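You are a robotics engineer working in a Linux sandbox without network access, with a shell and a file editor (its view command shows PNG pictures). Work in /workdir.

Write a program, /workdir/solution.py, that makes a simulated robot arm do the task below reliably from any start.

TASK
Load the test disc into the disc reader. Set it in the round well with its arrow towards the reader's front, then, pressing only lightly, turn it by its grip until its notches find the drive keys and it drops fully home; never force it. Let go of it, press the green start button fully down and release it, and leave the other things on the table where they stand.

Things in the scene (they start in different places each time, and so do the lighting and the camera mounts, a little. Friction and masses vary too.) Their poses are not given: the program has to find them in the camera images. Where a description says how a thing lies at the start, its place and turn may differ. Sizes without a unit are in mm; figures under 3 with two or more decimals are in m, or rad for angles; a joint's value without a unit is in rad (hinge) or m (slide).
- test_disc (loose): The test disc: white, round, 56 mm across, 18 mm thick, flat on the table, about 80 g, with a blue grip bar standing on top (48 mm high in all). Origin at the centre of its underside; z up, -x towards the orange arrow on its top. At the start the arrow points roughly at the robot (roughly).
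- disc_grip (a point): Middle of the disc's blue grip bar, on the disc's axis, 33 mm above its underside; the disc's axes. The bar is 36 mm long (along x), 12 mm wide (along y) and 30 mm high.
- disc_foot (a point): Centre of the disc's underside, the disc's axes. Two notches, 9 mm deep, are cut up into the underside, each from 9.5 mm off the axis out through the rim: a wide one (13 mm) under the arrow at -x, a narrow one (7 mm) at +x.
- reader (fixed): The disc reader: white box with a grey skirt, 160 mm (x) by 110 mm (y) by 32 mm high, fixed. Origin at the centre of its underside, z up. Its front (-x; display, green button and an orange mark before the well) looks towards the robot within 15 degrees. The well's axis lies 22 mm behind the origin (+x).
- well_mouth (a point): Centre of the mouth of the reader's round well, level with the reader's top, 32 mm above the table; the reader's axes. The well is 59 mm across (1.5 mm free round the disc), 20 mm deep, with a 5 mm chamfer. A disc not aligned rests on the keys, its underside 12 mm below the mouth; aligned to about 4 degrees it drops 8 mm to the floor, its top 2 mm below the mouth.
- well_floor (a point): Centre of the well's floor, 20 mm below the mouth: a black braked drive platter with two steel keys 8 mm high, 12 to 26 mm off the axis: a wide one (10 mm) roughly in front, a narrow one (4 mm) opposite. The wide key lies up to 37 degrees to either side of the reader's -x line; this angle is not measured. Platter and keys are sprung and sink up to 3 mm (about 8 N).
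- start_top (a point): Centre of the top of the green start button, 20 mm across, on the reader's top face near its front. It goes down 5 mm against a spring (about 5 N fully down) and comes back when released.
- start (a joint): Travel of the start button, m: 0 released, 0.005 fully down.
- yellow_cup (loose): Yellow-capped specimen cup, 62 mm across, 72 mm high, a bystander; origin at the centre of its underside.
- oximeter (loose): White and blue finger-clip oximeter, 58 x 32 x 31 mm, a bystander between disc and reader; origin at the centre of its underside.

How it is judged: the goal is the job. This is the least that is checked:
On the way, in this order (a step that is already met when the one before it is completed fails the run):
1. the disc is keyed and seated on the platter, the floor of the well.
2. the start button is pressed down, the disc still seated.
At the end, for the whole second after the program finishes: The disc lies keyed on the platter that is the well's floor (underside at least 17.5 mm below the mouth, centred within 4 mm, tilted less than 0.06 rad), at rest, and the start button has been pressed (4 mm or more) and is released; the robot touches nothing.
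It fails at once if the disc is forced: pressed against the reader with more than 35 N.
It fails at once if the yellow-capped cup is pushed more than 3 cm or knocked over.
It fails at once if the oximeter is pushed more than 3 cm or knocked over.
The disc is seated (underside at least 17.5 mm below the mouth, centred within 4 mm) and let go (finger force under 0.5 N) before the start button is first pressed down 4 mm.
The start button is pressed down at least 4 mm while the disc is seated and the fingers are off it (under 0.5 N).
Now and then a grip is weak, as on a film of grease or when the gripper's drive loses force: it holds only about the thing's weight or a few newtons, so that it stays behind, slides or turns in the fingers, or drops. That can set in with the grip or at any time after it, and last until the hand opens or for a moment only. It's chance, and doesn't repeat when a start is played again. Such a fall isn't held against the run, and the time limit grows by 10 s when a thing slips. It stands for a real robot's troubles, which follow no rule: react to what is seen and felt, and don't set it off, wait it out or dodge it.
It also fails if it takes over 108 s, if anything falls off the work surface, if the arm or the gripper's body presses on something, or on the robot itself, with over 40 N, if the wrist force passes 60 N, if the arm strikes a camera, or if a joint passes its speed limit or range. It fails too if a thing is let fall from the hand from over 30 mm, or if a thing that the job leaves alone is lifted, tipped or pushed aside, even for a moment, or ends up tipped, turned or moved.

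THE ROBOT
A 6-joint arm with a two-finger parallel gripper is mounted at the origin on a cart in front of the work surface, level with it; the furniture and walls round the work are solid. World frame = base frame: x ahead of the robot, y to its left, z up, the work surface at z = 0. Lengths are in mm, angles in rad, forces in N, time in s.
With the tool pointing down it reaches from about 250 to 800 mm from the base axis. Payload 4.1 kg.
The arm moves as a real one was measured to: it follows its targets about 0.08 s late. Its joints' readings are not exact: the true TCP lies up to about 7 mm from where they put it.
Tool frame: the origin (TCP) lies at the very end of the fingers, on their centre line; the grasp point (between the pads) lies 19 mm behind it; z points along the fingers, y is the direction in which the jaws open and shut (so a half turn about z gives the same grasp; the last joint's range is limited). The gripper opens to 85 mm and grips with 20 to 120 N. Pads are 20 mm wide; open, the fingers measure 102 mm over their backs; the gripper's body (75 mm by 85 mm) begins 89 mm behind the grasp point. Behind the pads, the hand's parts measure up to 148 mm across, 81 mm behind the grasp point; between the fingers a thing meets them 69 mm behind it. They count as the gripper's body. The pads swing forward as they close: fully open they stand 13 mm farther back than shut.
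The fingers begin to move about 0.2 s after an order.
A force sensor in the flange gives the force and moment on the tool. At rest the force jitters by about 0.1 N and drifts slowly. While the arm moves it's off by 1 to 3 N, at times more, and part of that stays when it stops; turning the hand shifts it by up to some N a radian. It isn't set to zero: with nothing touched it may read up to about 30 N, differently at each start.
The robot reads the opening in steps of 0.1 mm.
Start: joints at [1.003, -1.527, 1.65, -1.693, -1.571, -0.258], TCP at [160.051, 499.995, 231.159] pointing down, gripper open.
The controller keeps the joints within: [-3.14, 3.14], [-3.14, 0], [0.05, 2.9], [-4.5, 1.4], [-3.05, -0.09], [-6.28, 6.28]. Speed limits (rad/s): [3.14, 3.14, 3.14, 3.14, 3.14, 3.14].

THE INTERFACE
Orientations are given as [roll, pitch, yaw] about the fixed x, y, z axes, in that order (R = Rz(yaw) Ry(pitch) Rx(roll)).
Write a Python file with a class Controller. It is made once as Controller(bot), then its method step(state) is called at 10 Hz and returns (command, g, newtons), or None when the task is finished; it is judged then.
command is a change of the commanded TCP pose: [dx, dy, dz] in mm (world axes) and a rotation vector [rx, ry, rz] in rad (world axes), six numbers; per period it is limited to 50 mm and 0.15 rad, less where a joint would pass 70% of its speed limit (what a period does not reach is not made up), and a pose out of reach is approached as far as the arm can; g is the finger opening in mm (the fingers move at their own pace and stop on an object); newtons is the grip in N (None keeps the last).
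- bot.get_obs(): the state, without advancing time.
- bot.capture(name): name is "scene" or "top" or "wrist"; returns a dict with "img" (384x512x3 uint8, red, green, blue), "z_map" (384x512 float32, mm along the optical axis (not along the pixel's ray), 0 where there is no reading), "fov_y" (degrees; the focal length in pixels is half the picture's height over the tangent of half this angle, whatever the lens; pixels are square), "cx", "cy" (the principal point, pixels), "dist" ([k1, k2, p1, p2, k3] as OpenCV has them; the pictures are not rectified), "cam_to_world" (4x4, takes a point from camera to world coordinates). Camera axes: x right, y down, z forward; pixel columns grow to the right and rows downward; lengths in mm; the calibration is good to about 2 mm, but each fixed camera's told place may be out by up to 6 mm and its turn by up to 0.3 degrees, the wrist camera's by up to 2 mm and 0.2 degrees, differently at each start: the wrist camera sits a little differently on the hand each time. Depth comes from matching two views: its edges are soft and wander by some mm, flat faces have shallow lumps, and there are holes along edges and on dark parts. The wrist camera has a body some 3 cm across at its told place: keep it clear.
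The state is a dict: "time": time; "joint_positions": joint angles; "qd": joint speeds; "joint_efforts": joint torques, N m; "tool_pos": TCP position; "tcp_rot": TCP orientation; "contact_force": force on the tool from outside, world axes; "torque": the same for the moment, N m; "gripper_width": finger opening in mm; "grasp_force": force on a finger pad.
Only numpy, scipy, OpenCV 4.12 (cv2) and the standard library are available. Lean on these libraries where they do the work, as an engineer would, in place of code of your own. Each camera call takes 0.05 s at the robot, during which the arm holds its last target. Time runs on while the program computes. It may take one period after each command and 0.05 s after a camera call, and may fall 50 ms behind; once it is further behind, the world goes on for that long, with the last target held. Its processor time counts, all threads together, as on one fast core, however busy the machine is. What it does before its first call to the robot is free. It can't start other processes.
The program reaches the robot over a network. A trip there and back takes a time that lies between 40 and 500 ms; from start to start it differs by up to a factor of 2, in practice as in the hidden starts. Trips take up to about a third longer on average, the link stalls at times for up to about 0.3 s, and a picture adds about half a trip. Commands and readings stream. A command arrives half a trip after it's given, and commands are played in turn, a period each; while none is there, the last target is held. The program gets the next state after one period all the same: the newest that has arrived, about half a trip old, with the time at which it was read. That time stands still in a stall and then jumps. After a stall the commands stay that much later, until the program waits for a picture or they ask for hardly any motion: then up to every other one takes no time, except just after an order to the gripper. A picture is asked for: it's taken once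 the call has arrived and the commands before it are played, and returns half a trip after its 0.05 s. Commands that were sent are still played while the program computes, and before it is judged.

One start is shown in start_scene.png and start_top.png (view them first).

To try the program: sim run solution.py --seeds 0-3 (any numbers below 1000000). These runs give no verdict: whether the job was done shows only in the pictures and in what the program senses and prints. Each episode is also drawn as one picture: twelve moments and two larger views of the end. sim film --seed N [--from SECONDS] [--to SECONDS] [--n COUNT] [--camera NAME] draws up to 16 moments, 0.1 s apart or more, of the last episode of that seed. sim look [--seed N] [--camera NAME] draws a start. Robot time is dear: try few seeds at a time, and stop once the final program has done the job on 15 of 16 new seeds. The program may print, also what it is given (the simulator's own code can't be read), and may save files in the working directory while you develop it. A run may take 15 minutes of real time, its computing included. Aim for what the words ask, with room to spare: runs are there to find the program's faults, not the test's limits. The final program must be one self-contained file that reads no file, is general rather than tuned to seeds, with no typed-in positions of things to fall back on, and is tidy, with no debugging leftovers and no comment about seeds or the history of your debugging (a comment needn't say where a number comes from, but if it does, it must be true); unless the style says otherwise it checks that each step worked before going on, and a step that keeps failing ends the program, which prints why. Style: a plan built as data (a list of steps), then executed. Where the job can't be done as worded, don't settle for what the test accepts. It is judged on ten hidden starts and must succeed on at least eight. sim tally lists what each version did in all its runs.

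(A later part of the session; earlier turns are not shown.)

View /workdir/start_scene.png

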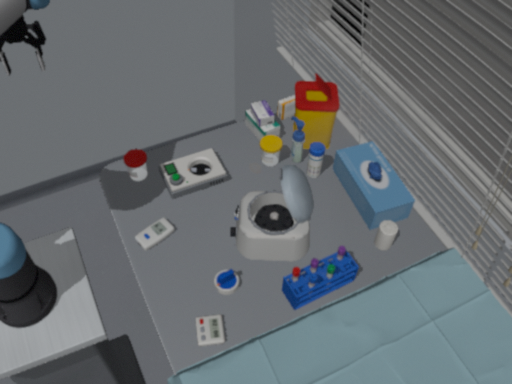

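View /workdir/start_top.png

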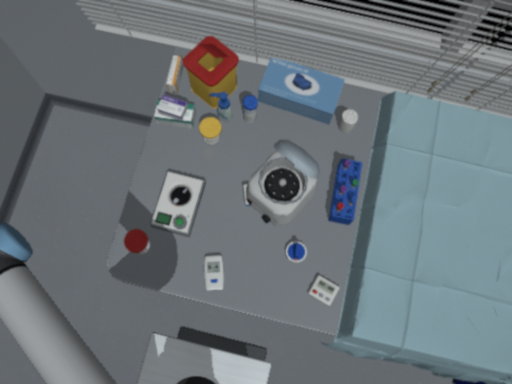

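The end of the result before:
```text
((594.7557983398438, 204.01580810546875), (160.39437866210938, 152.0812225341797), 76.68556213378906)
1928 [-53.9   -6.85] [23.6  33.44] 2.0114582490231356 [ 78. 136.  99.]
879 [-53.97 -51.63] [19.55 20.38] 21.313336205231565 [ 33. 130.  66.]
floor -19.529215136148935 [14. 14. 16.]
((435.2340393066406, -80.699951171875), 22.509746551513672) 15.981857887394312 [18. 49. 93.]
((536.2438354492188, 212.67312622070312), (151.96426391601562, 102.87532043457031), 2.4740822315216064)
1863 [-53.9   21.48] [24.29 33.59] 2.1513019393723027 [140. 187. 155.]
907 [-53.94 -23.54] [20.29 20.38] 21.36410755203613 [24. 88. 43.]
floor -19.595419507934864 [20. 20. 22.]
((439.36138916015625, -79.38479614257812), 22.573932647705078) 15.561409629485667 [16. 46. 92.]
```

```bash
cd /workdir; cat > solution.py <<'E'
"""Load the test disc into the disc reader and press the start button.

The job is the list PLAN at the end of the file. Each step is a generator that
yields one command per period and raises Fault if it finds that it did not work.

Lengths are in mm, angles in rad, forces in N. The hand always points down. A
heading is a direction in the table's plane; the disc is held with its arrow
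along the hand's heading (the tool's x axis), which is the wrist camera's side.
"""
from collections import Counter
from dataclasses import dataclass
from typing import Callable

import cv2
import numpy as np
from scipy import ndimage
from scipy.optimize import least_squares

PERIOD = 0.1

# The disc.
DISC_RADIUS = 28.0
DISC_THICKNESS = 18.0
BAR_TOP = 48.0
LABEL_RADIUS = 22.8         # the blue circle on the disc's top

# The reader.
READER_HEIGHT = 32.0
WELL_RADIUS = 29.5
CHAMFER = 5.0
KEY_DEPTH = 12.0            # from the mouth down to the keys' tops
WELL_DEPTH = 20.0
KEY_RANGE = np.radians(42)  # searched to either side of the front
BUTTON_TRAVEL = 5.0

# The hand.
TIP_GAP = 5.5               # fingertips above the disc's top when gripping
GRIP_FORCE = 25.0
OPEN_FULL, OPEN_GRIP, OPEN_RELEASE = 85.0, 54.0, 30.0
BAR_READING = (6.0, 14.0)   # opening read when the jaws hold the bar
LIGHT_PRESS = 4.0
BUTTON_STOP_FORCE = 8.0     # more than the button's spring gives
BUMP_FORCE = 12.0

# Heights above the table.
TRAVEL_Z = 140.0            # of the empty hand
READER_LOOK_Z = 85.0        # of the hand when it looks into the well
CARRY_Z = 46.0              # of the disc's underside
FEEL_Z = 35.0               # of the fingertips when they feel for the bar


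class Fault(Exception):
    """A step did not work."""


def wrap(angle):
    return (angle + np.pi) % (2 * np.pi) - np.pi


def near_half_turn(angle):
    """The same heading within 0..2 pi, where the last joint has room."""
    return angle % (2 * np.pi)


def unit(angle):
    return np.stack([np.cos(angle), np.sin(angle)], axis=-1)


def heading_of(vector):
    return near_half_turn(np.arctan2(vector[1], vector[0]))


def turn(angle):
    c, s = np.cos(angle), np.sin(angle)
    return np.array([[c, -s], [s, c]])


def length(vectors):
    return np.linalg.norm(vectors, axis=-1)


# ---------------------------------------------------------------- perception

class View:
    """One picture, with a world point and colour classes for every pixel."""

    _rays = {}

    def __init__(self, name, shot, shift=(0.0, 0.0)):
        rows, cols = shot["z_map"].shape
        focal = rows / 2 / np.tan(np.radians(shot["fov_y"]) / 2)
        self.matrix = np.array([[focal, 0, shot["cx"]], [0, focal, shot["cy"]], [0, 0, 1]])
        self.dist = np.asarray(shot["dist"], float)
        if name not in self._rays:
            pixels = np.dstack(np.meshgrid(np.arange(cols), np.arange(rows))).astype(np.float32)
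            flat = cv2.undistortPoints(pixels.reshape(-1, 1, 2), self.matrix, self.dist)
            self._rays[name] = np.dstack([flat.reshape(rows, cols, 2), np.ones((rows, cols))])
        pose = np.asarray(shot["cam_to_world"], float)
        self.rot, self.eye = pose[:3, :3], pose[:3, 3] + np.r_[shift, 0.0]
        self.rays = self._rays[name] @ self.rot.T
        depth = np.where(shot["z_map"] > 0, shot["z_map"], np.nan)
        self.xyz = self.eye + self.rays * depth[..., None]
        self.z = self.xyz[..., 2]
        self.img = shot["img"].astype(np.float32)
        red, green, blue = cv2.split(self.img)
        self.grey = (red + green + blue) / 3
        # Colour ratios hold in sunlight and in shadow alike.
        self.blue = (blue - red > 0.36 * (blue + red + 10)) & (blue > 1.2 * green)
        self.orange = (red - blue > 0.4 * (red + blue + 10)) & (red > 1.25 * green)
        self.green = (green - red > 0.25 * (green + red + 10)) & (green > 1.25 * blue)

    def range_from(self, xy):
        return length(self.xyz[..., :2] - xy)

    def sample(self, layer, xy, z):
        """Values of an image layer at a two-dimensional array of points at height z."""
        local = (np.dstack([xy, np.full(xy.shape[:2], z)]) - self.eye) @ self.rot
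        x, y = local[..., 0] / local[..., 2], local[..., 1] / local[..., 2]
        k1, k2, p1, p2, k3 = self.dist
        r2 = np.minimum(x * x + y * y, 1.5)
        radial = 1 + r2 * (k1 + r2 * (k2 + r2 * k3))
        u = x * radial + 2 * p1 * x * y + p2 * (r2 + 2 * x * x)
        v = y * radial + 2 * p2 * x * y + p1 * (r2 + 2 * y * y)
        u, v = (u * self.matrix[0, 0] + self.matrix[0, 2], v * self.matrix[1, 1] + self.matrix[1, 2])
        return cv2.remap(layer, u.astype(np.float32), v.astype(np.float32), cv2.INTER_LINEAR)

    def hit(self, rays, point, normal=(0.0, 0.0, 1.0)):
        """Where rays from the camera meet a plane."""
        return self.eye + rays * ((point - self.eye) @ normal / (rays @ normal))[:, None]


def outline(mask):
    return mask & ~ndimage.binary_erosion(mask)


def blobs(mask, least):
    """The connected parts of a mask that have at least `least` pixels, largest first."""
    _, labels, stats, _ = cv2.connectedComponentsWithStats(mask.astype(np.uint8))
    areas = stats[1:, cv2.CC_STAT_AREA]
    return [labels == i + 1 for i in np.argsort(-areas) if areas[i] >= least]


def arc_covered(offsets):
    """The angle that points cover round the origin, counted in 5 degree sectors."""
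    sector = np.radians(5)
    return len(np.unique(np.arctan2(offsets[:, 1], offsets[:, 0]) // sector)) * sector


def locate_reader(view):
    """Rough well position and front heading, by matching a drawing of the reader's top."""
    cell, half = 3.0, 42
    xs, ys = np.arange(150, 900, cell), np.arange(-550, 550, cell)
    table = view.sample(view.img, np.dstack(np.meshgrid(xs, ys, indexing="ij")), READER_HEIGHT)
    offsets = np.dstack(np.mgrid[-half:half + 1, -half:half + 1]) * cell

    def features(img):
        return np.dstack([img.mean(axis=2), 3 * (img[..., 1] - img[..., 0])]).astype(np.float32)

    table, matches = features(table), []
    for yaw in np.radians(np.arange(-36, 37, 3)):
        x, y = np.moveaxis(offsets @ turn(yaw), 2, 0)
        drawing = np.full(x.shape + (3,), 115.0)
        drawing[(abs(x + 22) < 78) & (abs(y) < 53)] = 185
        drawing[np.hypot(x, y) < WELL_RADIUS] = 25
        drawing[(abs(x + 73) < 14) & (abs(y - 22) < 19)] = (50, 100, 65)
        drawing[np.hypot(x + 73, y + 23) < 18] = 100
        drawing[np.hypot(x + 73, y + 23) < 10] = (35, 130, 65)
        scores = cv2.matchTemplate(table, features(drawing), cv2.TM_CCOEFF_NORMED)
        _, score, _, (j, i) = cv2.minMaxLoc(scores)
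        matches.append((score, xs[i + half], ys[j + half], yaw))
    score, x, y, yaw = max(matches)
    if score < 0.4:
        raise Fault("the reader is not in the overhead picture")
    return np.array([x, y]), np.pi + yaw


def measure_well(view, guess):
    """Centre of the well's mouth, from the outline of the black platter."""
    reach = view.range_from(guess)
    top = (reach > 42) & (reach < 55) & (abs(view.z - READER_HEIGHT) < 12)
    if top.sum() < 200:
        raise Fault("the reader's top is not where it was expected")
    mouth = np.median(view.z[top])
    floor = np.array([0, 0, mouth - WELL_DEPTH])
    lip = np.array([0, 0, mouth - CHAMFER])
    on_floor = view.hit(view.rays.reshape(-1, 3), floor)[:, :2].reshape(view.z.shape + (2,))
    region = length(on_floor - guess) < 48
    platter = np.percentile(view.grey[region], 10)
    wall = np.percentile(view.grey[region], 55)
    dark = blobs(region & (view.grey < min(0.5 * (platter + wall), platter + 30)), 500)
    if not dark:
        raise Fault("the well's platter cannot be seen")
    rays = view.rays[outline(ndimage.binary_fill_holes(dark[0]))]
    low, high = view.hit(rays, floor)[:, :2], view.hit(rays, lip)[:, :2]

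    def misfit(p):
        # The platter ends at the wall's foot, or where the near lip hides it.
        return np.maximum(length(low - p[:2]), length(high - p[:2])) - p[2]

    fit = np.r_[on_floor[dark[0]].mean(axis=0), WELL_RADIUS]
    for scale in (1.5, 0.4):
        fit = least_squares(misfit, fit, loss="cauchy", f_scale=scale).x
    good = abs(misfit(fit)) < 1.0
    if abs(fit[2] - WELL_RADIUS) > 2 or arc_covered(low[good] - fit[:2]) < np.radians(180):
        raise Fault("the well's outline does not fit")
    return np.r_[fit[:2], mouth]


def key_contrast(view, well, headings):
    """How much each heading looks like that of the wide key, with the narrow one opposite."""
    light = np.sqrt(view.grey)
    along, across = unit(headings)[:, None], unit(headings + np.pi / 2)[:, None]

    def strip(side, offsets):
        r, t = (a.reshape(1, -1, 1) for a in np.meshgrid(np.linspace(14, 23, 7), offsets))
        xy = well[:2] + side * r * along + t * across
        return view.sample(light, xy, well[2] - KEY_DEPTH).mean(axis=1)

    return (strip(1, np.linspace(-4.5, 4.5, 7)) - strip(1, [-7, -6, 6, 7])
            + strip(-1, [-1.5, 0, 1.5]) - strip(-1, [-4, -3, 3, 4]))


def measure_button(view, well):
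    """Centre of the top of the start button."""
    raised = view.green & (view.range_from(well[:2]) < 110) & (abs(view.z - well[2] - 20) < 10)
    for blob in blobs(raised, 80):
        height = np.median(view.z[blob])
        top = view.hit(view.rays[blob & (abs(view.z - height) < 1.5)], np.array([0, 0, height]))
        centre, radius = cv2.minEnclosingCircle(top[:, :2].astype(np.float32))
        if 8 < radius < 13:
            return np.r_[centre, height]
    raise Fault("the start button cannot be seen")


@dataclass
class Disc:
    top: np.ndarray         # centre of its top face
    heading: float | None   # of the arrow, None if that is hidden
    tilt: float
    arc: float              # how much of the label's edge was seen

    @property
    def xy(self):
        return self.top[:2]


def blue_patches(view, least):
    """Points of every low blue patch that is no larger than the disc, largest first."""
    patches = []
    for blob in blobs(view.blue, least):
        points = view.xyz[blob & np.isfinite(view.z)]
        if len(points) >= least:
            low, middle, high = np.percentile(points, [4, 50, 96], axis=0)
            if max((high - low)[:2]) < 58 and 0 < middle[2] < 85 and 250 < length(middle[:2]) < 780:
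                patches.append(points)
    return patches


def fit_disc(view, guess):
    """The disc near `guess`, from whatever shows of its blue label's edge, or None."""
    blue = view.blue & (view.range_from(guess) < 55)
    edge = outline(view.blue) & blue
    if edge.sum() < 25:
        return None
    half = 80
    cells = np.round(view.xyz[edge][:, :2] - guess).astype(int) + half
    marks = np.zeros((2 * half + 1, 2 * half + 1), np.float32)
    marks[cells[:, 0], cells[:, 1]] = 1
    radii = np.hypot(*np.mgrid[-30:31, -30:31])
    ring = np.exp(-((radii - LABEL_RADIUS) / 1.2) ** 2) - 1.0 * (radii > LABEL_RADIUS + 3)
    votes = cv2.filter2D(marks, -1, ring.astype(np.float32), borderType=cv2.BORDER_CONSTANT)
    centre = guess + np.array(np.unravel_index(votes.argmax(), votes.shape)) - half

    reach = view.range_from(centre)
    face = view.xyz[blue & (reach > 16) & (reach < LABEL_RADIUS)]
    if len(face) < 25:
        return None
    level = np.percentile(face[:, 2], 35)

    def off_plane(p):
        return np.r_[p[0] + (face[:, :2] - centre) @ p[1:] - face[:, 2], 4 * p[1:]]

    plane = np.array([level, 0.0, 0.0])
    for scale in (2.0, 0.4):
        plane = least_squares(off_plane, plane, loss="cauchy", f_scale=scale).x
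    origin, normal = np.r_[centre, plane[0]], np.r_[-plane[1:], 1.0]
    normal /= length(normal)
    on_face = abs((view.xyz - origin) @ normal) < 3
    rim = view.hit(view.rays[edge & on_face], origin, normal)
    if len(rim) < 20:
        return None

    def top_at(xy):
        return np.r_[xy, plane[0] + (xy - centre) @ plane[1:]]

    def off_circle(p):
        return np.r_[length(rim - top_at(p[:2])) - p[2], np.full(8, p[2] - LABEL_RADIUS + 0.4)]

    fit = least_squares(off_circle, np.r_[centre, LABEL_RADIUS - 0.4], loss="cauchy", f_scale=0.5).x
    top = top_at(fit[:2])
    arc = arc_covered(rim[abs(off_circle(fit)[:len(rim)]) < 0.8, :2] - top[:2])
    reach = view.range_from(top[:2])
    white = on_face & ~view.blue & (reach > LABEL_RADIUS + 1) & (reach < DISC_RADIUS)
    spill = blue & (reach > LABEL_RADIUS + 3) & (reach < DISC_RADIUS + 6)
    if (arc < np.radians(65) or abs(fit[2] - LABEL_RADIUS) > 1.5 or normal[2] < 0.8
            or white.sum() < 25 or spill.sum() > 0.5 * len(face)):
        return None
    arrow = view.orange & on_face & (reach > 15) & (reach < DISC_RADIUS + 1)
    heading = None
    if arrow.sum() >= 6:
        heading = heading_of(view.hit(view.rays[arrow], origin, normal).mean(axis=0) - top)
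    return Disc(top, heading, float(np.arccos(normal[2])), arc)


def spot_disc(view):
    """The best fitting disc anywhere in a wrist picture, or None."""
    found = [fit_disc(view, np.median(p[:, :2], axis=0)) for p in blue_patches(view, 25)[:5]]
    return max(filter(None, found), key=lambda disc: disc.arc, default=None)


class TableMap:
    """Heights of what stands on the table, from the overhead camera."""

    CELL = 5.0
    TALL = 40.0

    def __init__(self, view):
        xs, ys = np.arange(100, 950, self.CELL), np.arange(-600, 600, self.CELL)
        self.xy = np.dstack(np.meshgrid(xs, ys, indexing="ij"))
        points = view.xyz[np.isfinite(view.z)]
        points = points[np.all((points[:, :2] > self.xy[0, 0]) & (points[:, :2] < self.xy[-1, -1]), axis=1)]
        height = np.full(self.xy.shape[:2], -np.inf)
        np.maximum.at(height, self.index(points[:, :2]), points[:, 2])
        height = ndimage.median_filter(height - np.median(height[abs(height) < 15]), 3)
        self.no_table = height < -20
        self.height = np.maximum(height, 0)

    def index(self, xy):
        cells = np.round((xy - self.xy[0, 0]) / self.CELL).astype(int)
        cells = np.clip(cells, 0, np.array(self.xy.shape[:2]) - 1)
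        return cells[..., 0], cells[..., 1]

    def round_mask(self, radius):
        n = int(radius / self.CELL)
        return np.hypot(*np.mgrid[-n:n + 1, -n:n + 1]) * self.CELL <= radius

    def add(self, xy, radius, height):
        inside = length(self.xy - xy) < radius
        self.height[inside] = np.maximum(self.height[inside], height)

    def remove_disc(self, xy):
        inside = (length(self.xy - xy) < DISC_RADIUS + 14) & (self.height < BAR_TOP + 6)
        self.height[inside] = 0
        self.no_table[inside] = False

    def clear_spot(self, xy):
        """The nearest place where the disc can stand well clear of everything."""
        room = ndimage.distance_transform_edt((self.height < 10) & ~self.no_table) * self.CELL
        spots = self.xy[(room >= min(DISC_RADIUS + 22, room.max())) & (length(self.xy) > 300)]
        return spots[length(spots - xy).argmin()]

    def hiding_places(self, xy):
        """Where the disc could stand unseen under something large, nearest to `xy` first."""
        cover = ndimage.binary_closing(self.height > BAR_TOP, self.round_mask(15))
        cover = ndimage.binary_opening(cover, self.round_mask(45))
        spots = self.xy[ndimage.binary_erosion(cover, self.round_mask(20)) & (length(self.xy) < 700)]
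        places = []
        while len(spots):
            first = spots[length(spots - xy).argmin()]
            places.append(spots[length(spots - first) < 32].mean(axis=0))
            spots = spots[length(spots - places[-1]) > 24]
        return places

    def route(self, start, goal):
        """A smooth way for the disc, over bare table if possible, and the height it needs."""
        swept = ndimage.grey_dilation(self.height, footprint=self.round_mask(DISC_RADIUS + 12))
        drop = ndimage.binary_dilation(ndimage.binary_opening(self.no_table, self.round_mask(15)),
                                       self.round_mask(DISC_RADIUS))
        toll = 1 + 3.0 * (swept > 12) + 40.0 * (swept > self.TALL) + 20.0 * drop
        t = np.linspace(0, 1, 80)[:, None]
        side = turn(np.pi / 2) @ (goal - start) / max(length(goal - start), 1e-6)
        bows = np.linspace(-240, 240, 17)
        ways = np.array([start + t * (goal - start) + 3 * t * (1 - t) * (a * (1 - t) + b * t) * side
                         for a in bows for b in bows])
        costs = (toll[self.index(ways[:, 1:])] * length(np.diff(ways, axis=1))).sum(axis=1)
        way = ways[costs.argmin()]
        between = way[(length(way - start) > 40) & (length(way - goal) > 40)]
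        tallest = swept[self.index(between)].max(initial=0)
        return way, (tallest + 14 if tallest > self.TALL else CARRY_Z)


# -------------------------------------------------------------------- motion

class Arm:
    """Motions of the down-pointing hand, as generators of commands."""

    def __init__(self, state):
        self.state = state
        self.target = self.pos.copy()
        self.heading = float(state["tcp_rot"][2])
        self.opening = OPEN_FULL
        self.zero = self.raw_force

    @property
    def pos(self):
        return np.asarray(self.state["tool_pos"], float)

    @property
    def raw_force(self):
        return np.asarray(self.state["contact_force"], float)

    @property
    def force(self):
        return self.raw_force - self.zero

    @property
    def width(self):
        return self.state["gripper_width"]

    @property
    def heading_lag(self):
        return wrap(self.heading - self.state["tcp_rot"][2])

    @property
    def holds_bar(self):
        return self.opening == 0 and BAR_READING[0] < self.width < BAR_READING[1]

    def command(self, target=None, heading=None):
        target = self.target if target is None else np.array(target, float)
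        heading = self.heading if heading is None else heading
        change = np.r_[target - self.target, 0.0, 0.0, heading - self.heading]
        self.target, self.heading = target, heading
        return change, self.opening, GRIP_FORCE

    def readings(self, count):
        """Hold still for `count` fresh states and return their mean raw force."""
        forces = {}
        while len(forces) < count:
            yield self.command()
            forces[self.state["time"]] = self.raw_force
        return np.mean(list(forces.values()), axis=0)

    def tare(self):
        self.zero = yield from self.readings(2)

    def steady_force(self):
        yield from self.settle()
        return (yield from self.readings(2)) - self.zero

    def settle(self):
        """Wait until the arm has played every command and is at rest."""
        for _ in range(25):
            still = np.abs(self.state["qd"]).max() < 0.008
            if still and length(self.pos - self.target) < 0.6 and abs(self.heading_lag) < 0.004:
                return True
            yield self.command()
        return False

    def glide(self, way, heading=None, speed=300.0, watch=None):
        """Follow a list of points, with a soft start and stop, calling `watch` every period."""
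        way = np.vstack([self.target, way])
        along = np.r_[0, np.cumsum(length(np.diff(way, axis=0)) + 1e-9)]
        first, last = self.heading, self.heading if heading is None else heading
        seconds = max(1.5 * along[-1] / speed, 1.3 * abs(last - first), np.sqrt(along[-1] / 150))
        count = int(seconds / PERIOD) + 1
        for i in range(1, count + 1):
            share = (i / count) ** 2 * (3 - 2 * i / count)
            if watch:
                watch()
            point = [np.interp(share * along[-1], along, axis) for axis in way.T]
            yield self.command(point, first + share * (last - first))

    def move(self, way, heading=None, speed=300.0, watch=None):
        """Glide, then make sure that the hand has arrived."""
        yield from self.glide(way, heading, speed, watch)
        if not (yield from self.settle()):
            self.target, self.heading = self.pos.copy(), self.heading - self.heading_lag
            raise Fault("the arm did not reach its target")

    def travel(self, xy, z, heading):
        """Take the empty hand somewhere, over the top of the things on the table."""
        if length(self.target[:2] - xy) > 45:
            if self.target[2] < TRAVEL_Z:
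                yield from self.glide([[*self.target[:2], TRAVEL_Z]])
            if z < TRAVEL_Z:
                yield from self.glide([[*xy, TRAVEL_Z]], heading)
        elif self.target[2] < z:
            yield from self.glide([[*self.target[:2], z]])
        yield from self.move([[*xy, z]], heading)

    def feel_down(self, lowest, limit, lead=1.2):
        """Go down until the upward force is `limit`, and tell whether it was reached.

        The command never runs more than `lead` ahead of the last reading, which
        bounds the force however late the readings come. Side forces are given way to.
        """
        for _ in range(250):
            if self.force[2] > limit or self.target[2] <= lowest:
                if (yield from self.steady_force())[2] > 0.8 * limit:
                    return True
                if self.target[2] <= lowest:
                    return False
            z = min(self.target[2], max(self.target[2] - lead / 3, self.pos[2] - lead, lowest))
            yield self.command([*(self.target[:2] + self.give_way()), z])
        raise Fault("the hand does not go down")

    def give_way(self):
        push = self.force[:2]
        return 0.08 * push / length(push) if length(push) > 4.5 else np.zeros(2)

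    def set_jaws(self, opening):
        """Order an opening and wait until the fingers have got there or stopped on something."""
        self.opening = opening
        for _ in range(30):
            before = self.width
            yield from self.readings(1)
            gripping = opening < self.width and self.state["grasp_force"] > 2
            if abs(self.width - opening) < 1.5 or (gripping and abs(self.width - before) < 0.15):
                return

    def watch_bumps(self):
        if length(self.force) > BUMP_FORCE:
            raise Fault("the hand bumped into something")


# ----------------------------------------------------------------------- job

class Job:
    """The steps of the plan and what they have found out."""

    def __init__(self, bot, arm):
        self.bot, self.arm = bot, arm
        self.camera_error = np.zeros(2)  # of the wrist camera's told place, in the hand's axes
        self.map = None
        self.leads = []                  # places where the disc may be, likeliest first
        self.felt = []                   # places where the fingers have felt for it
        self.well = self.front = self.key = self.button = None
        self.disc = None                 # as last seen, or supposed, outside the hand
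        self.in_hand = None              # the disc's top from the TCP, in the hand's axes
        self.support = 0.0               # height of what lies under the held disc

    def look(self):
        return View("wrist", self.bot.capture("wrist"), -turn(self.arm.heading) @ self.camera_error)

    def hand_over(self, xy, underside, heading):
        """The TCP position that puts the held disc's axis at `xy` and its underside at a height."""
        return np.r_[xy - turn(heading) @ self.in_hand[:2], underside + DISC_THICKNESS - self.in_hand[2]]

    def well_depth(self):
        """How far the held disc's underside is below the well's mouth."""
        return self.well[2] - (self.arm.pos[2] + self.in_hand[2] - DISC_THICKNESS)

    def is_seated(self, disc):
        return (disc is not None and length(disc.xy - self.well[:2]) < 3.5
                and disc.top[2] < self.well[2] - 0.5 and disc.tilt < 0.05)

    def watch_grip(self):
        if not self.arm.holds_bar:
            self.leads.insert(0, self.arm.pos[:2])
            raise Fault("the disc slipped out of the fingers")

    def watch_carry(self):
        self.watch_grip()
        self.arm.watch_bumps()

    def measure_in_hand(self):
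        """Look at the held disc and note how it sits in the fingers."""
        self.watch_grip()
        disc = fit_disc(self.look(), self.arm.pos[:2])
        if disc is None:
            raise Fault("the disc cannot be seen in the hand")
        offset = disc.top - self.arm.pos
        self.in_hand = np.r_[turn(-self.arm.heading) @ offset[:2], offset[2]]
        return disc

    def check_hold(self, disc, most_off, most_gap):
        """Raise unless the disc hangs level, arrow forward and well inside the fingers."""
        if disc.heading is None or abs(wrap(disc.heading - self.arm.heading)) > 0.3:
            raise Fault("the arrow does not point the way the hand does")
        if length(self.in_hand[:2]) > most_off or -self.in_hand[2] > most_gap or disc.tilt > 0.07:
            raise Fault("the disc sits badly in the fingers")

    def free_hand(self):
        """Set down whatever the hand holds and open it."""
        arm = self.arm
        if arm.opening > 0:
            return
        yield from arm.settle()
        if arm.holds_bar and self.in_hand is not None:
            touch = self.support + DISC_THICKNESS - self.in_hand[2]
            if arm.target[2] > touch + 5:
                yield from arm.move([[*arm.target[:2], touch + 5]], speed=80)
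                yield from arm.tare()
            yield from arm.feel_down(touch - 3, LIGHT_PRESS)
        if arm.holds_bar:
            self.leads.insert(0, arm.pos[:2])
        self.in_hand = None
        yield from arm.set_jaws(OPEN_RELEASE)

    def survey(self):
        """Find the reader, the obstacles and likely places of the disc from overhead."""
        yield self.arm.command()
        view = View("top", self.bot.capture("top"))
        xy, self.front = locate_reader(view)
        self.well = np.r_[xy, READER_HEIGHT]
        self.map = TableMap(view)
        patches = [p for p in blue_patches(view, 25) if np.median(p[:, 2]) < BAR_TOP]
        self.leads = [np.median(p[:, :2], axis=0) for p in patches[:2]]
        self.leads += self.map.hiding_places(np.zeros(2))[:1]

    def measure_reader(self):
        """Measure the well, keys and button at two headings of the hand.

        The well seems to move as the hand turns by just the error in the camera's
        place, so the two views also give that error.
        """
        headings = self.front + np.array([-0.45, 0.45])
        keys = self.front + np.linspace(-KEY_RANGE, KEY_RANGE, 169)
        self.camera_error = np.zeros(2)
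        wells, buttons, contrast = [], [], 0
        for heading in headings:
            yield from self.arm.travel(self.well[:2], READER_LOOK_Z, heading)
            view = self.look()
            wells.append(measure_well(view, self.well[:2]))
            buttons.append(measure_button(view, wells[-1]))
            contrast = contrast + key_contrast(view, wells[-1], keys)
        turns = [turn(heading) for heading in headings]
        error = np.linalg.solve(turns[0] - turns[1], (wells[0] - wells[1])[:2])
        if length(error) > 6:
            raise Fault("the two views of the well disagree")
        shift = np.r_[np.mean(turns, axis=0) @ error, 0.0]
        self.camera_error = error
        self.well, self.button = np.mean(wells, axis=0) - shift, np.mean(buttons, axis=0) - shift
        self.key = keys[ndimage.gaussian_filter1d(contrast, 3).argmax()]
        self.map.add(self.button[:2], 18, self.button[2])

    def find_disc(self):
        """Look for the disc at each lead; failing that, pick a hidden place to feel for it."""
        arm = self.arm
        yield from self.free_hand()
        arm.opening = OPEN_FULL
        last_known = self.leads[0] if self.disc is not None and self.leads else np.zeros(2)
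        leads, self.leads, looked = self.leads, [], []
        for lead in leads:
            if any(length(lead - xy) < 80 for xy in looked):
                continue
            looked.append(lead)
            yield from arm.travel(lead, TRAVEL_Z, heading_of(-lead))
            self.disc = spot_disc(self.look())
            if self.disc is not None and length(self.disc.xy - lead) > 40:
                yield from arm.travel(self.disc.xy, TRAVEL_Z, arm.heading)
                self.disc = fit_disc(self.look(), self.disc.xy) or self.disc
            if self.disc is not None:
                self.leads = [self.disc.xy]
                return check_seated if self.is_seated(self.disc) else None
        for place in self.map.hiding_places(last_known):
            if all(length(place - xy) > 15 for xy in self.felt):
                self.felt.append(place)
                self.disc = Disc(np.r_[place, FEEL_Z - TIP_GAP], None, 0.0, 0.0)
                return None
        raise Fault("the disc cannot be found")

    def grip_disc(self):
        """Close the jaws on the bar; they centre and straighten it as they close."""
        arm, disc = self.arm, self.disc
        seen = disc.arc > 0
        heading = heading_of(-disc.xy) if disc.heading is None else disc.heading
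        arm.opening = OPEN_GRIP if seen else OPEN_FULL
        grip_z = disc.top[2] + TIP_GAP
        if length(arm.target[:2] - disc.xy) > 45:
            yield from arm.travel(disc.xy, TRAVEL_Z, heading)
        yield from arm.move([[*disc.xy, grip_z + 32]], heading)
        yield from arm.tare()
        yield from arm.move([[*disc.xy, grip_z]], speed=45, watch=arm.watch_bumps)
        yield from arm.set_jaws(0.0)
        if not arm.holds_bar:
            if arm.width > BAR_READING[0]:
                self.leads = [disc.xy]
            raise Fault("the fingers did not close on the bar")
        self.leads, self.felt = [disc.xy], []
        self.support = disc.top[2] - DISC_THICKNESS if seen else 0.0
        self.in_hand = np.array([0.0, 0.0, self.support + DISC_THICKNESS - grip_z])

    def lift_disc(self):
        """Lift the disc, bring it into the open if it was hidden, and check the hold."""
        arm = self.arm
        on_table = self.support < 8
        if on_table:
            self.map.remove_disc(self.disc.xy)
        underside = max(CARRY_Z, self.support + 14)
        yield from arm.move([self.hand_over(self.disc.xy, underside, arm.heading)], speed=120,
                            watch=self.watch_grip)
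        yield from arm.tare()
        if on_table and self.disc.arc < np.radians(220):
            spot = self.map.clear_spot(self.disc.xy)
            yield from arm.move([[*spot, arm.target[2]]], speed=150, watch=self.watch_carry)
        self.check_hold(self.measure_in_hand(), most_off=7, most_gap=TIP_GAP + 6)

    def carry_disc(self):
        """Bring the disc over the well, its arrow towards the reader's front."""
        arm = self.arm
        over_well = self.hand_over(self.well[:2], self.well[2] + 10, self.front)
        way, underside = self.map.route(arm.target[:2], over_well[:2])
        z = max(arm.target[2], self.hand_over(self.well[:2], underside, self.front)[2])
        if z > arm.target[2] + 3:
            yield from arm.glide([[*arm.target[:2], z]], watch=self.watch_grip)
        self.support = READER_HEIGHT
        yield from arm.glide(np.c_[way, np.full(len(way), z)], self.front, 220, self.watch_carry)
        yield from arm.move([np.r_[over_well[:2], min(z, over_well[2] + 10)]], watch=self.watch_grip)
        self.leads = [self.well[:2]]

    def set_in_well(self):
        """Line the disc up with the well and lower it until it presses lightly on something."""
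        arm = self.arm
        disc = self.measure_in_hand()
        self.support = self.well[2] - KEY_DEPTH
        gap = 1.0 + DISC_RADIUS * np.sin(disc.tilt)
        yield from arm.move([self.hand_over(self.well[:2], self.well[2] + gap, arm.heading)], speed=60)
        yield from arm.tare()
        self.check_hold(disc, most_off=14, most_gap=TIP_GAP + 16)
        yield from self.press_lightly()
        if self.well_depth() < KEY_DEPTH - 3:
            raise Fault("the disc caught on the well's edge")

    def press_lightly(self):
        """Lower the disc until the sprung platter pushes back, allowing for a slide in the fingers."""
        arm = self.arm
        lowest = self.well[2] - WELL_DEPTH + DISC_THICKNESS - 4
        touched = yield from arm.feel_down(lowest, LIGHT_PRESS - 1)
        self.watch_grip()
        if not touched:
            raise Fault("the disc met nothing in the well")
        excess = (yield from arm.steady_force())[2] - LIGHT_PRESS
        if excess > 2:
            yield from arm.move([arm.target + [0, 0, min(0.15 * excess, 0.8)]])

    def turn_disc(self, goal):
        """Turn the pressed disc about its axis until the keys let go of it or `goal` is reached."""
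        arm = self.arm
        pressed = (yield from arm.steady_force())[2]
        recent = [pressed] * 2
        while abs(goal - arm.heading) > 1e-6 and max(recent[-2:]) > 0.35 * pressed:
            self.watch_carry()
            rate = np.radians(1.0) if abs(arm.heading_lag) < np.radians(4) else 0.0
            heading = arm.heading + np.clip(goal - arm.heading, -rate, rate)
            swing = (turn(arm.heading) - turn(heading)) @ self.in_hand[:2]
            yield arm.command(arm.target + np.r_[swing + arm.give_way(), 0.0], heading)
            recent.append(arm.force[2])
        yield from arm.settle()

    def key_disc(self):
        """Turn towards where the keys were seen, then sweep ever wider, until the disc is home."""
        sweep = np.radians(12)
        goals = [self.key, self.key + sweep, self.key - sweep, self.front + KEY_RANGE, self.front - KEY_RANGE]
        while not self.is_seated(self.measure_in_hand()):
            if not goals:
                raise Fault("the notches did not find the keys")
            yield from self.turn_disc(goals.pop(0))
            yield from self.press_lightly()

    def let_go(self):
        """Ease off, open the jaws and rise clear of the bar."""
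        arm = self.arm
        yield from arm.glide([arm.target + [0, 0, 1.2]])
        self.in_hand = None
        yield from arm.set_jaws(OPEN_RELEASE)
        if arm.width < OPEN_RELEASE - 5:
            raise Fault("the fingers did not open")
        yield from arm.move([[*arm.target[:2], READER_LOOK_Z]], speed=150)

    def check_seated(self):
        """See that the disc lies home by itself."""
        yield from self.arm.settle()
        self.leads = [self.well[:2]]
        if not self.is_seated(fit_disc(self.look(), self.well[:2])):
            raise Fault("the disc does not lie home in the well")

    def press_start(self):
        """Press the button with the shut fingers until it meets its stop, then release it."""
        arm, button = self.arm, self.button
        above = [*button[:2], READER_LOOK_Z]
        arm.opening = 0.0
        yield from arm.glide([above], self.front)
        yield from arm.move([button + [0, 0, 5]], speed=100)
        yield from arm.set_jaws(0.0)
        yield from arm.tare()
        bottom = button[2] - BUTTON_TRAVEL
        yield from arm.feel_down(bottom - 4, 3.0)
        stopped = yield from arm.feel_down(bottom - 4, BUTTON_STOP_FORCE, lead=0.5)
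        reached = arm.pos[2]
        yield from arm.move([above], speed=100)
        if not stopped or reached > bottom + 3:
            raise Fault("the button did not go fully down")

    def withdraw(self):
        """Rise, and see that the button is back up and the disc still home."""
        self.arm.opening = OPEN_FULL
        yield from self.arm.move([[*self.well[:2], TRAVEL_Z]])
        yield from self.arm.set_jaws(OPEN_FULL)
        view = self.look()
        if abs(measure_button(view, self.well)[2] - self.button[2]) > 2:
            raise Fault("the button did not come back up")
        if not self.is_seated(fit_disc(view, self.well[:2])):
            raise Fault("the disc no longer lies home")


@dataclass(frozen=True)
class Step:
    name: str
    action: Callable            # may return the action to skip ahead to
    on_fault: Callable          # the action to go on from after a fault
    tries: int = 3


check_seated = Job.check_seated

PLAN = [
    Step("survey the table", Job.survey, Job.survey),
    Step("measure the reader", Job.measure_reader, Job.measure_reader),
    Step("find the disc", Job.find_disc, Job.find_disc, tries=2),
    Step("grip the disc", Job.grip_disc, Job.find_disc, tries=7),
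    Step("lift the disc", Job.lift_disc, Job.find_disc, tries=4),
    Step("carry it to the well", Job.carry_disc, Job.find_disc),
    Step("set it in the well", Job.set_in_well, Job.find_disc),
    Step("turn it until it drops home", Job.key_disc, Job.find_disc),
    Step("let go", Job.let_go, Job.let_go),
    Step("check that it is seated", Job.check_seated, Job.find_disc),
    Step("press the start button", Job.press_start, Job.press_start),
    Step("withdraw", Job.withdraw, Job.withdraw, tries=2),
]


class Controller:
    def __init__(self, bot):
        self.bot = bot
        self.job = None
        self.commands = None

    def step(self, state):
        if self.job is None:
            self.job = Job(self.bot, Arm(state))
            self.commands = self.execute(PLAN)
        self.job.arm.state = state
        return next(self.commands, None)

    def execute(self, plan):
        actions = [step.action for step in plan]
        faults, index = Counter(), 0
        while index < len(plan):
            step = plan[index]
            try:
                skip_to = yield from step.action(self.job)
                index = actions.index(skip_to) if skip_to else index + 1
            except Fault as fault:
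                faults[step] += 1
                print(f"{self.job.arm.state['time']:.1f} s, {step.name}: {fault}")
                if faults[step] >= step.tries:
                    print(f"Stopped: '{step.name}' failed {faults[step]} times.")
                    yield from self.job.free_hand()
                    return
                index = actions.index(step.on_fault)
        print("Done: the disc is home and the start button has been pressed.")
E
cat > off.py <<'E'
import pickle,time,numpy as np,solution as S
np.set_printoptions(precision=2,suppress=True,linewidth=150)
for i in range(6):
    d=pickle.load(open(f'd/s{i}.pkl','rb'));t=time.process_time()
    v=S.View('top',d['top']);w,f=S.locate_reader(v);t1=time.process_time();m=S.TableMap(v)
    P=S.blue_patches(v,25)
    print(i,w,np.degrees(f)-180,[(len(p),np.median(p,0)) for p in P],np.array(m.hiding_places(np.zeros(2))[:4]).ravel(),round(t1-t,2),round(time.process_time()-t1,2))
for i in (0,3):
    log,p=pickle.load(open(f'd/e1_{i}.pkl','rb'))
    for k,c in p.items():
        t=time.process_time();v=S.View('wrist',c);g=c['st']['tool_pos'][:2]
        if k[0]=='r':
            w=S.measure_well(v,g);ks=np.radians(np.arange(130,230,.5))
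            print(k,w,S.measure_button(v,w),np.degrees(ks[S.key_contrast(v,w,ks).argmax()]),S.spot_disc(v))
        else: print(k,g,S.fit_disc(v,g),S.spot_disc(v) is not None,round(time.process_time()-t,2))
E
python off.py
```

```text
0 [618. 167.] -15.0 [(179, array([443.93, -12.5 ,  31.75]))] [ 299.9  -367.4   334.7  -361.52  291.03 -400.34  369.26 -357.06] 0.22 0.05
1 [558. 203.] 15.0 [(83, array([489.04, -88.54,  21.63]))] [ 298.21 -358.3   283.64 -386.59  330.65 -353.48  320.22 -393.56] 0.19 0.05
2 [576. 116.] -12.0 [(73, array([ 554.34, -148.82,   31.01]))] [ 304.17 -367.41  291.07 -399.11  338.03 -362.58  326.31 -403.21] 0.18 0.05
3 [564. 206.] 3.0 [(31, array([ 535.17, -144.52,   30.09]))] [ 300.28 -371.67  333.28 -363.28  288.96 -402.71  330.   -402.96] 0.19 0.04
4 [618.  92.] 0.0 [(188, array([439.41, -69.64,  19.07]))] [ 294.2  -363.1   285.69 -396.03  328.17 -363.67  321.39 -399.31] 0.18 0.04
5 [561. 161.] -9.0 [(177, array([ 442.7 , -103.16,   21.2 ]))] [ 303.61 -367.96  287.92 -397.5   336.41 -359.22  371.52 -359.85] 0.17 0.04
Traceback (most recent call last):
  File "/workdir/off.py", line 13, in <module>
    w=S.measure_well(v,g);ks=np.radians(np.arange(130,230,.5))
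  File "/workdir/solution.py", line 205, in measure_well
    raise Fault("the well's outline does not fit")
solution.Fault: the well's outline does not fit
```

```bash
cd /workdir; python - <<'E'
s=open('solution.py').read()
s=s.replace('''        cover = ndimage.binary_opening(cover, self.round_mask(45))
''','''        cover = ndimage.binary_opening(cover, self.round_mask(45))
        parts, count = ndimage.label(cover)
        areas = ndimage.sum_labels(cover, parts, range(count + 1)) * self.CELL ** 2
        cover &= areas[parts] < 250 ** 2  # anything larger is furniture beside the table
''')
open('solution.py','w').write(s)
import pickle,numpy as np,cv2
exec(s.replace('''    good = abs(misfit(fit)) < 1.0
''','''    good = abs(misfit(fit)) < 1.0
    print(platter,wall,fit,good.mean(),np.degrees(arc_covered(low[good] - fit[:2])));im=view.img.astype('u1')[...,::-1].copy();o=outline(ndimage.binary_fill_holes(dark[0]));im[o]=np.where(good[:,None],[0,255,0],[0,0,255]);OUT.append(cv2.resize(im[130:260,190:320],None,fx=4,fy=4,interpolation=0));return
'''))
OUT=[]
for i in (0,3):
    log,p=pickle.load(open(f'd/e1_{i}.pkl','rb'))
    for k in ('r150','r100','r60'):
        c=p[k];measure_well(View('wrist',c),c['st']['tool_pos'][:2])
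cv2.imwrite('a.png',np.vstack([np.hstack(OUT[:3]),np.hstack(OUT[3:])]))
E
```

View /workdir/a.png

```text
27.0 101.333336 [609.1051423  170.65915365  27.27006356] 0.6858638743455497 325.0
16.0 101.333336 [609.03837117 170.72296878  27.16605367] 0.6801801801801802 330.0
14.666667 102.333336 [609.09786468 170.92148067  27.26071569] 0.6821705426356589 335.0
20.333334 109.0 [557.36397748 213.18352298  27.11022719] 0.5957446808510638 280.0
20.0 109.333336 [557.42566441 213.34335724  27.31739694] 0.6123348017621145 294.99999999999994
20.0 110.666664 [557.52825962 213.44105274  27.38761904] 0.6264150943396226 305.0
```

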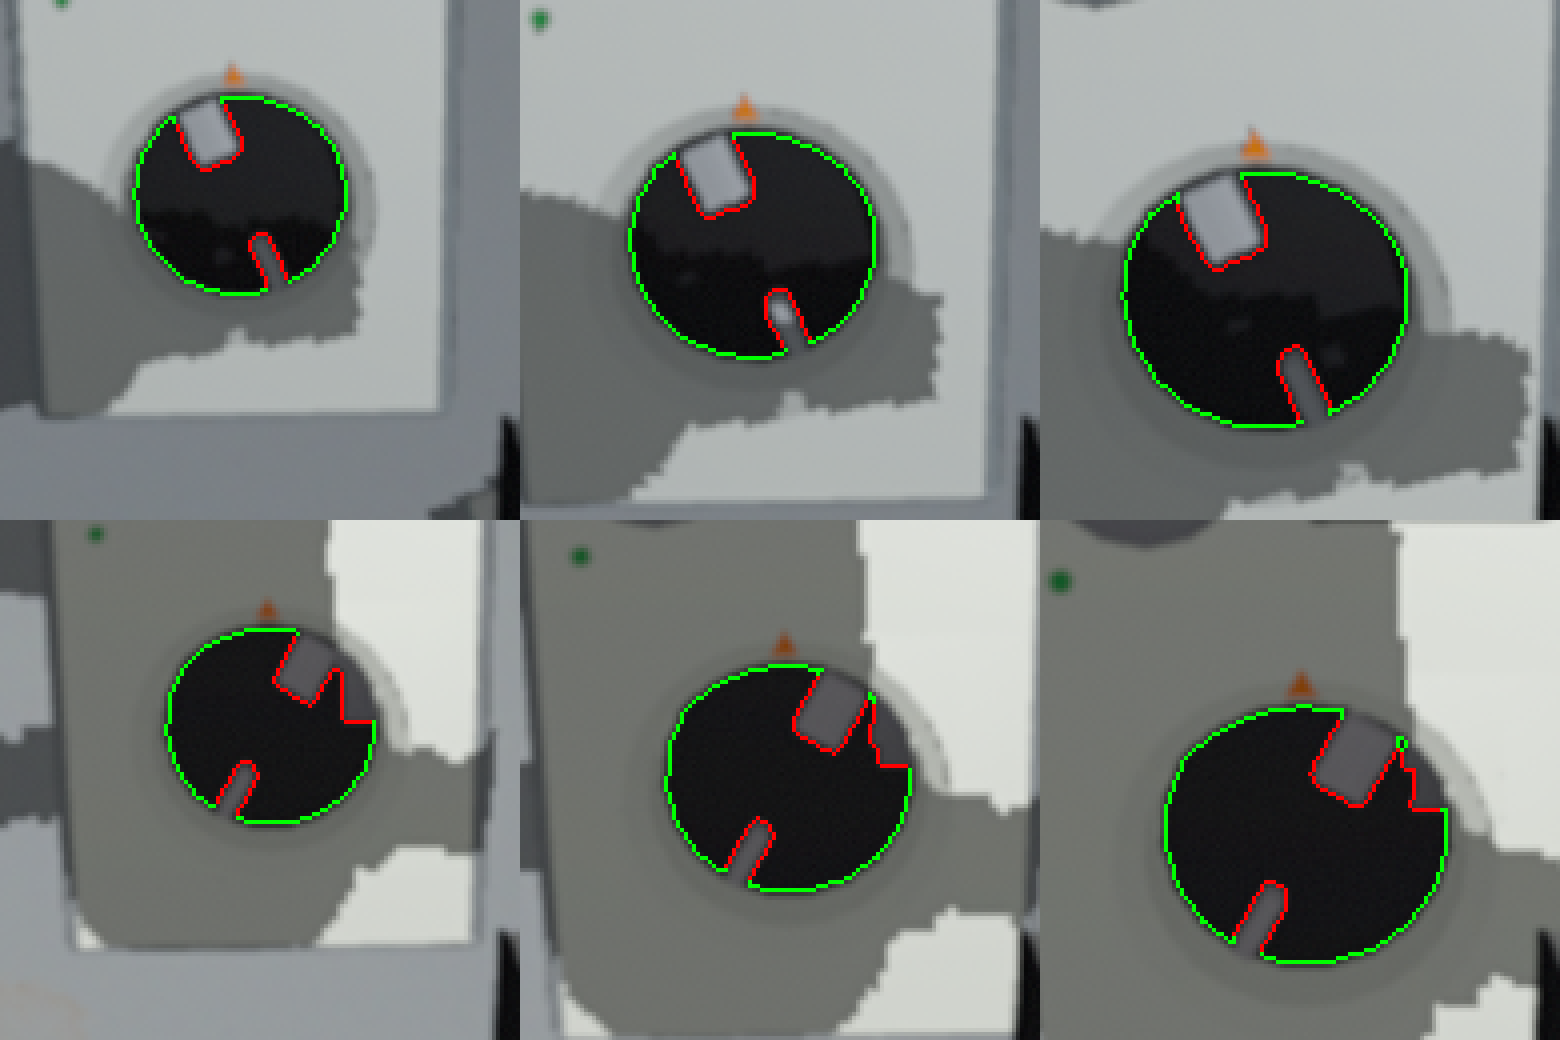

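```bash
cd /workdir; python - <<'E'
s=open('solution.py').read()
a=s.index('    on_floor = view.hit(view.rays.reshape');b=s.index('def key_contrast')
s=s[:a]+'''    sunk = (reach < 45) & (view.z < mouth - 9) & (view.z > floor[2] - 5)
    if sunk.sum() < 300:
        raise Fault("the well is not where it was expected")
    midway = (floor + lip) / 2
    points = view.hit(view.rays[ndimage.binary_closing(sunk, iterations=2)], midway)
    centre = cv2.convexHull(points[:, :2].astype(np.float32))
    moments = cv2.moments(centre)
    centre = np.array([moments["m10"], moments["m01"]]) / moments["m00"]

    # Along each spoke take the sharpest rise in ratio, then place it by the rise in value.
    radii, spokes = np.arange(19, 35, 0.2), unit(np.radians(np.arange(0, 360, 3)))
    profiles = view.sample(view.grey, centre + spokes[:, None] * radii[:, None], midway[2])
    rough = ndimage.gaussian_filter1d(np.log(profiles + 5), 3, order=1).argmax(axis=1)
    rise = ndimage.gaussian_filter1d(profiles, 3, order=1)
    rise[abs(radii - radii[rough, None]) > 1.2] = 0
    edge = centre + spokes * radii[rise.argmax(axis=1), None]
    rays = np.c_[edge, np.full(len(edge), midway[2])] - view.eye
    low, high = view.hit(rays, floor)[:, :2], view.hit(rays, lip)[:, :2]

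    def misfit(xy):
        # The dark area ends at the platter's own edge, or where the near lip hides it.
        return np.maximum(length(low - xy) - PLATTER_RADIUS, length(high - xy) - WELL_RADIUS)

    for scale in (1.5, 0.4):
        centre = least_squares(misfit, centre, loss="cauchy", f_scale=scale).x
    if np.mean(abs(misfit(centre)) < 1.0) < 0.5:
        raise Fault("the well's outline does not fit")
    return np.r_[centre, mouth]


'''+s[b:]
s=s.replace('''    centre = cv2.convexHull(points[:, :2].astype(np.float32))
    moments = cv2.moments(centre)
''','''    moments = cv2.moments(cv2.convexHull(points[:, :2].astype(np.float32)))
''')
s=s.replace('CHAMFER = 5.0\n','PLATTER_RADIUS = 28.5\nCHAMFER = 5.0\n')
open('solution.py','w').write(s)
import pickle,numpy as np,cv2
exec(s.replace('''    if np.mean(abs(misfit(centre)) < 1.0) < 0.5:
''','''    OUT.append((misfit(centre),length(low-centre)-PLATTER_RADIUS>length(high-centre)-WELL_RADIUS));print(centre,np.mean(abs(misfit(centre)) < 1.0))
    if 0:
'''))
OUT=[]
for i in (0,3):
    log,p=pickle.load(open(f'd/e1_{i}.pkl','rb'))
    for k in ('r150','r100','r60'):
        c=p[k];measure_well(View('wrist',c),c['st']['tool_pos'][:2])
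np.set_printoptions(precision=1,suppress=True,linewidth=220)
for m,f in OUT: print(m[::4],np.median(m[f]).round(2),np.median(m[~f]).round(2),f.mean())
E
python off.py
```

```text
[608.34149884 171.00356253] 0.65
[608.68929275 171.24609845] 0.6916666666666667
[608.76033676 171.23376874] 0.7
[558.03972924 214.07676527] 0.6416666666666667
[558.12547103 214.10880604] 0.6583333333333333
[558.3941982 214.1079978] 0.65
[-0.3  1.1 -0.4 -0.5 -0.8 -1.1 -0.4 -0.9 -1.2 -1.4 -1.5 -1.6 -1.9 -2.  -1.8 -0.9 -1.2 -1.2 -1.3 -0.3 -0.2  0.1 -0.4 -0.3 -0.2 -0.3  0.2 -0.1  0.  -0.2] -0.34 -1.65 0.7416666666666667
[-0.5  0.4 -0.8 -0.8 -0.9 -1.2 -1.  -1.  -1.2 -1.6 -1.3 -1.5 -1.8 -1.6 -1.5 -0.8 -1.  -1.2 -0.7 -0.2 -0.6 -0.2 -0.2 -0.2  0.2 -0.1  0.  -0.2 -0.4 -0.3] -0.37 -1.51 0.725
[-0.5 10.  -0.7 -0.3 -0.8 -0.9 -0.8 -0.9 -0.9 -1.3 -1.2 -1.4 -1.5 -1.5 -1.5 -0.9 -0.9 -1.3 -0.7 -0.4 -0.7 -0.3 -0.2 -0.4  0.  -0.2 -0.  -0.2 -0.1 -0.2] -0.37 -1.35 0.7166666666666667
[-1.1 -1.1 -1.4 -1.5 -1.6 -1.7 -1.5 -1.8 -0.8 -0.7 -9.1 -6.1 -1.  -0.3 -0.7 -1.  -0.7 -0.4 -0.2 -0.1 -0.2  0.2 -0.2 -0.1 -0.  -0.4 -0.1 -0.1 -0.6 -0.8] -0.7 -0.63 0.7083333333333334
[-1.1 -0.9 -1.3 -1.1 -1.5 -1.5 -1.4 -1.6 -1.3 -8.6 -1.  -1.  -0.5 -0.3 -0.6 -0.9 -0.6 -0.6 -0.3 -0.  -0.2 -0.  -0.1 -0.1 -0.  -0.4 -0.4 -0.2 -0.2 -0.6] -0.72 -0.56 0.7
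[-0.9 -1.1 -1.  -1.6 -1.2 -1.3 -1.6 -1.3 -1.2 -1.  -5.8 -3.8  0.  -0.2 -0.5 -0.4 -0.2 -0.1  0.   0.1  0.1 -0.2  0.1 -0.3  0.  -0.   0.  -0.1 -0.2 -0. ] -0.64 -0.25 0.7083333333333334
0 [618. 167.] -15.0 [(179, array([443.93, -12.5 ,  31.75]))] [ 540.18  -76.45  552.97  -43.75  549.09 -105.    578.41  -24.55] 0.2 0.04
1 [558. 203.] 15.0 [(83, array([489.04, -88.54,  21.63]))] [536.1  -69.5  547.67 -37.83 554.81 -96.3  573.   -15.2 ] 0.19 0.04
2 [576. 116.] -12.0 [(73, array([ 554.34, -148.82,   31.01]))] [ 544.91  -75.53  557.36  -41.94  554.   -105.    586.83  -26.5 ] 0.16 0.04
3 [564. 206.] 3.0 [(31, array([ 535.17, -144.52,   30.09]))] [ 540.58  -80.96  558.14  -50.14  554.   -110.    580.25  -28.  ] 0.16 0.04
4 [618.  92.] 0.0 [(188, array([439.41, -69.64,  19.07]))] [ 535.    -77.09  544.47 -106.32  551.95  -42.07  574.09  -19.55] 0.18 0.04
5 [561. 161.] -9.0 [(177, array([ 442.7 , -103.16,   21.2 ]))] [ 535.88  -75.88  553.14  -45.14  548.96 -104.38  575.25  -23.  ] 0.16 0.04
r150 [608.34 171.    29.1 ] [529.91 165.37  50.49] 190.0 Disc(top=array([440.22,  -8.19,  18.19]), heading=None, tilt=0.012958486619209208, arc=np.float64(4.799655442984406))
r100 [608.69 171.25  29.11] [530.17 165.67  50.43] 189.5 Disc(top=array([440.25,  -8.09,  18.1 ]), heading=None, tilt=0.018315743591753125, arc=np.float64(2.5307274153917776))
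r60 [608.76 171.23  29.19] [530.45 166.11  50.55] 190.0 None
d130 [445.99 -13.  ] Disc(top=array([439.48,  -7.28,  15.85]), heading=np.float64(3.5835291104975764), tilt=0.012702201839008975, arc=np.float64(5.148721293383272)) True 0.17
d70 [446. -13.] Disc(top=array([439.65,  -7.23,  15.88]), heading=np.float64(3.5797778417709436), tilt=0.013040649019262742, arc=np.float64(5.148721293383272)) True 0.21
d28 [446. -13.] Disc(top=array([439.68,  -7.06,  16.  ]), heading=np.float64(3.5816703884681127), tilt=0.012439859963562809, arc=np.float64(5.235987755982989)) True 0.2
grip [446.19 -13.06] Disc(top=array([441.59, -13.43,  16.02]), heading=np.float64(3.494205860547897), tilt=0.00859906074887271, arc=np.float64(4.4505895925855405)) True 0.11
hand [439.96 -79.99] Disc(top=array([435.44, -80.35,  47.72]), heading=np.float64(3.4929072297131394), tilt=0.009327764452754569, arc=np.float64(4.363323129985823)) True 0.13
end [440. -80.] Disc(top=array([435.28, -80.65,  15.92]), heading=np.float64(3.496363650071897), tilt=0.005643760696944458, arc=np.float64(5.235987755982989)) True 0.2
r150 [558.04 214.08  28.61] [483.48 186.12  49.74] 152.0 None
r100 [558.13 214.11  28.83] [483.27 186.56  50.04] 152.5 Disc(top=array([553.29,  32.04,   9.14]), heading=None, tilt=0.08492604256910936, arc=np.float64(1.3962634015954636))
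r60 [558.39 214.11  29.01] [483.45 186.76  50.35] 152.5 None
d130 [ 539.98 -130.03] Disc(top=array([ 540.1 , -122.13,   19.88]), heading=np.float64(3.4496689114302437), tilt=0.23578146881535045, arc=np.float64(1.658062789394613)) True 0.13
d70 [ 540. -130.] Disc(top=array([ 540.28, -121.97,   16.78]), heading=np.float64(3.4583763751448093), tilt=0.0640595748482752, arc=np.float64(1.9198621771937625)) True 0.17
d28 [ 539.99 -130.01] Disc(top=array([ 540.37, -122.08,   16.79]), heading=np.float64(3.4559309127995395), tilt=0.05979341769313968, arc=np.float64(2.007128639793479)) True 0.19
grip [ 540.18 -130.08] Disc(top=array([ 539.66, -129.48,   16.82]), heading=np.float64(3.131880073244612), tilt=0.0613174097610869, arc=np.float64(2.1816615649929116)) True 0.2
hand [439.95 -79.97] Disc(top=array([439.44, -79.24,  47.43]), heading=np.float64(3.1416702237053333), tilt=0.010811914273936707, arc=np.float64(4.276056667386107)) True 0.15
end [440.01 -80.  ] Disc(top=array([439.31, -79.49,  15.5 ]), heading=np.float64(3.1377546622393524), tilt=0.007778211778023715, arc=np.float64(5.148721293383272)) True 0.23
```

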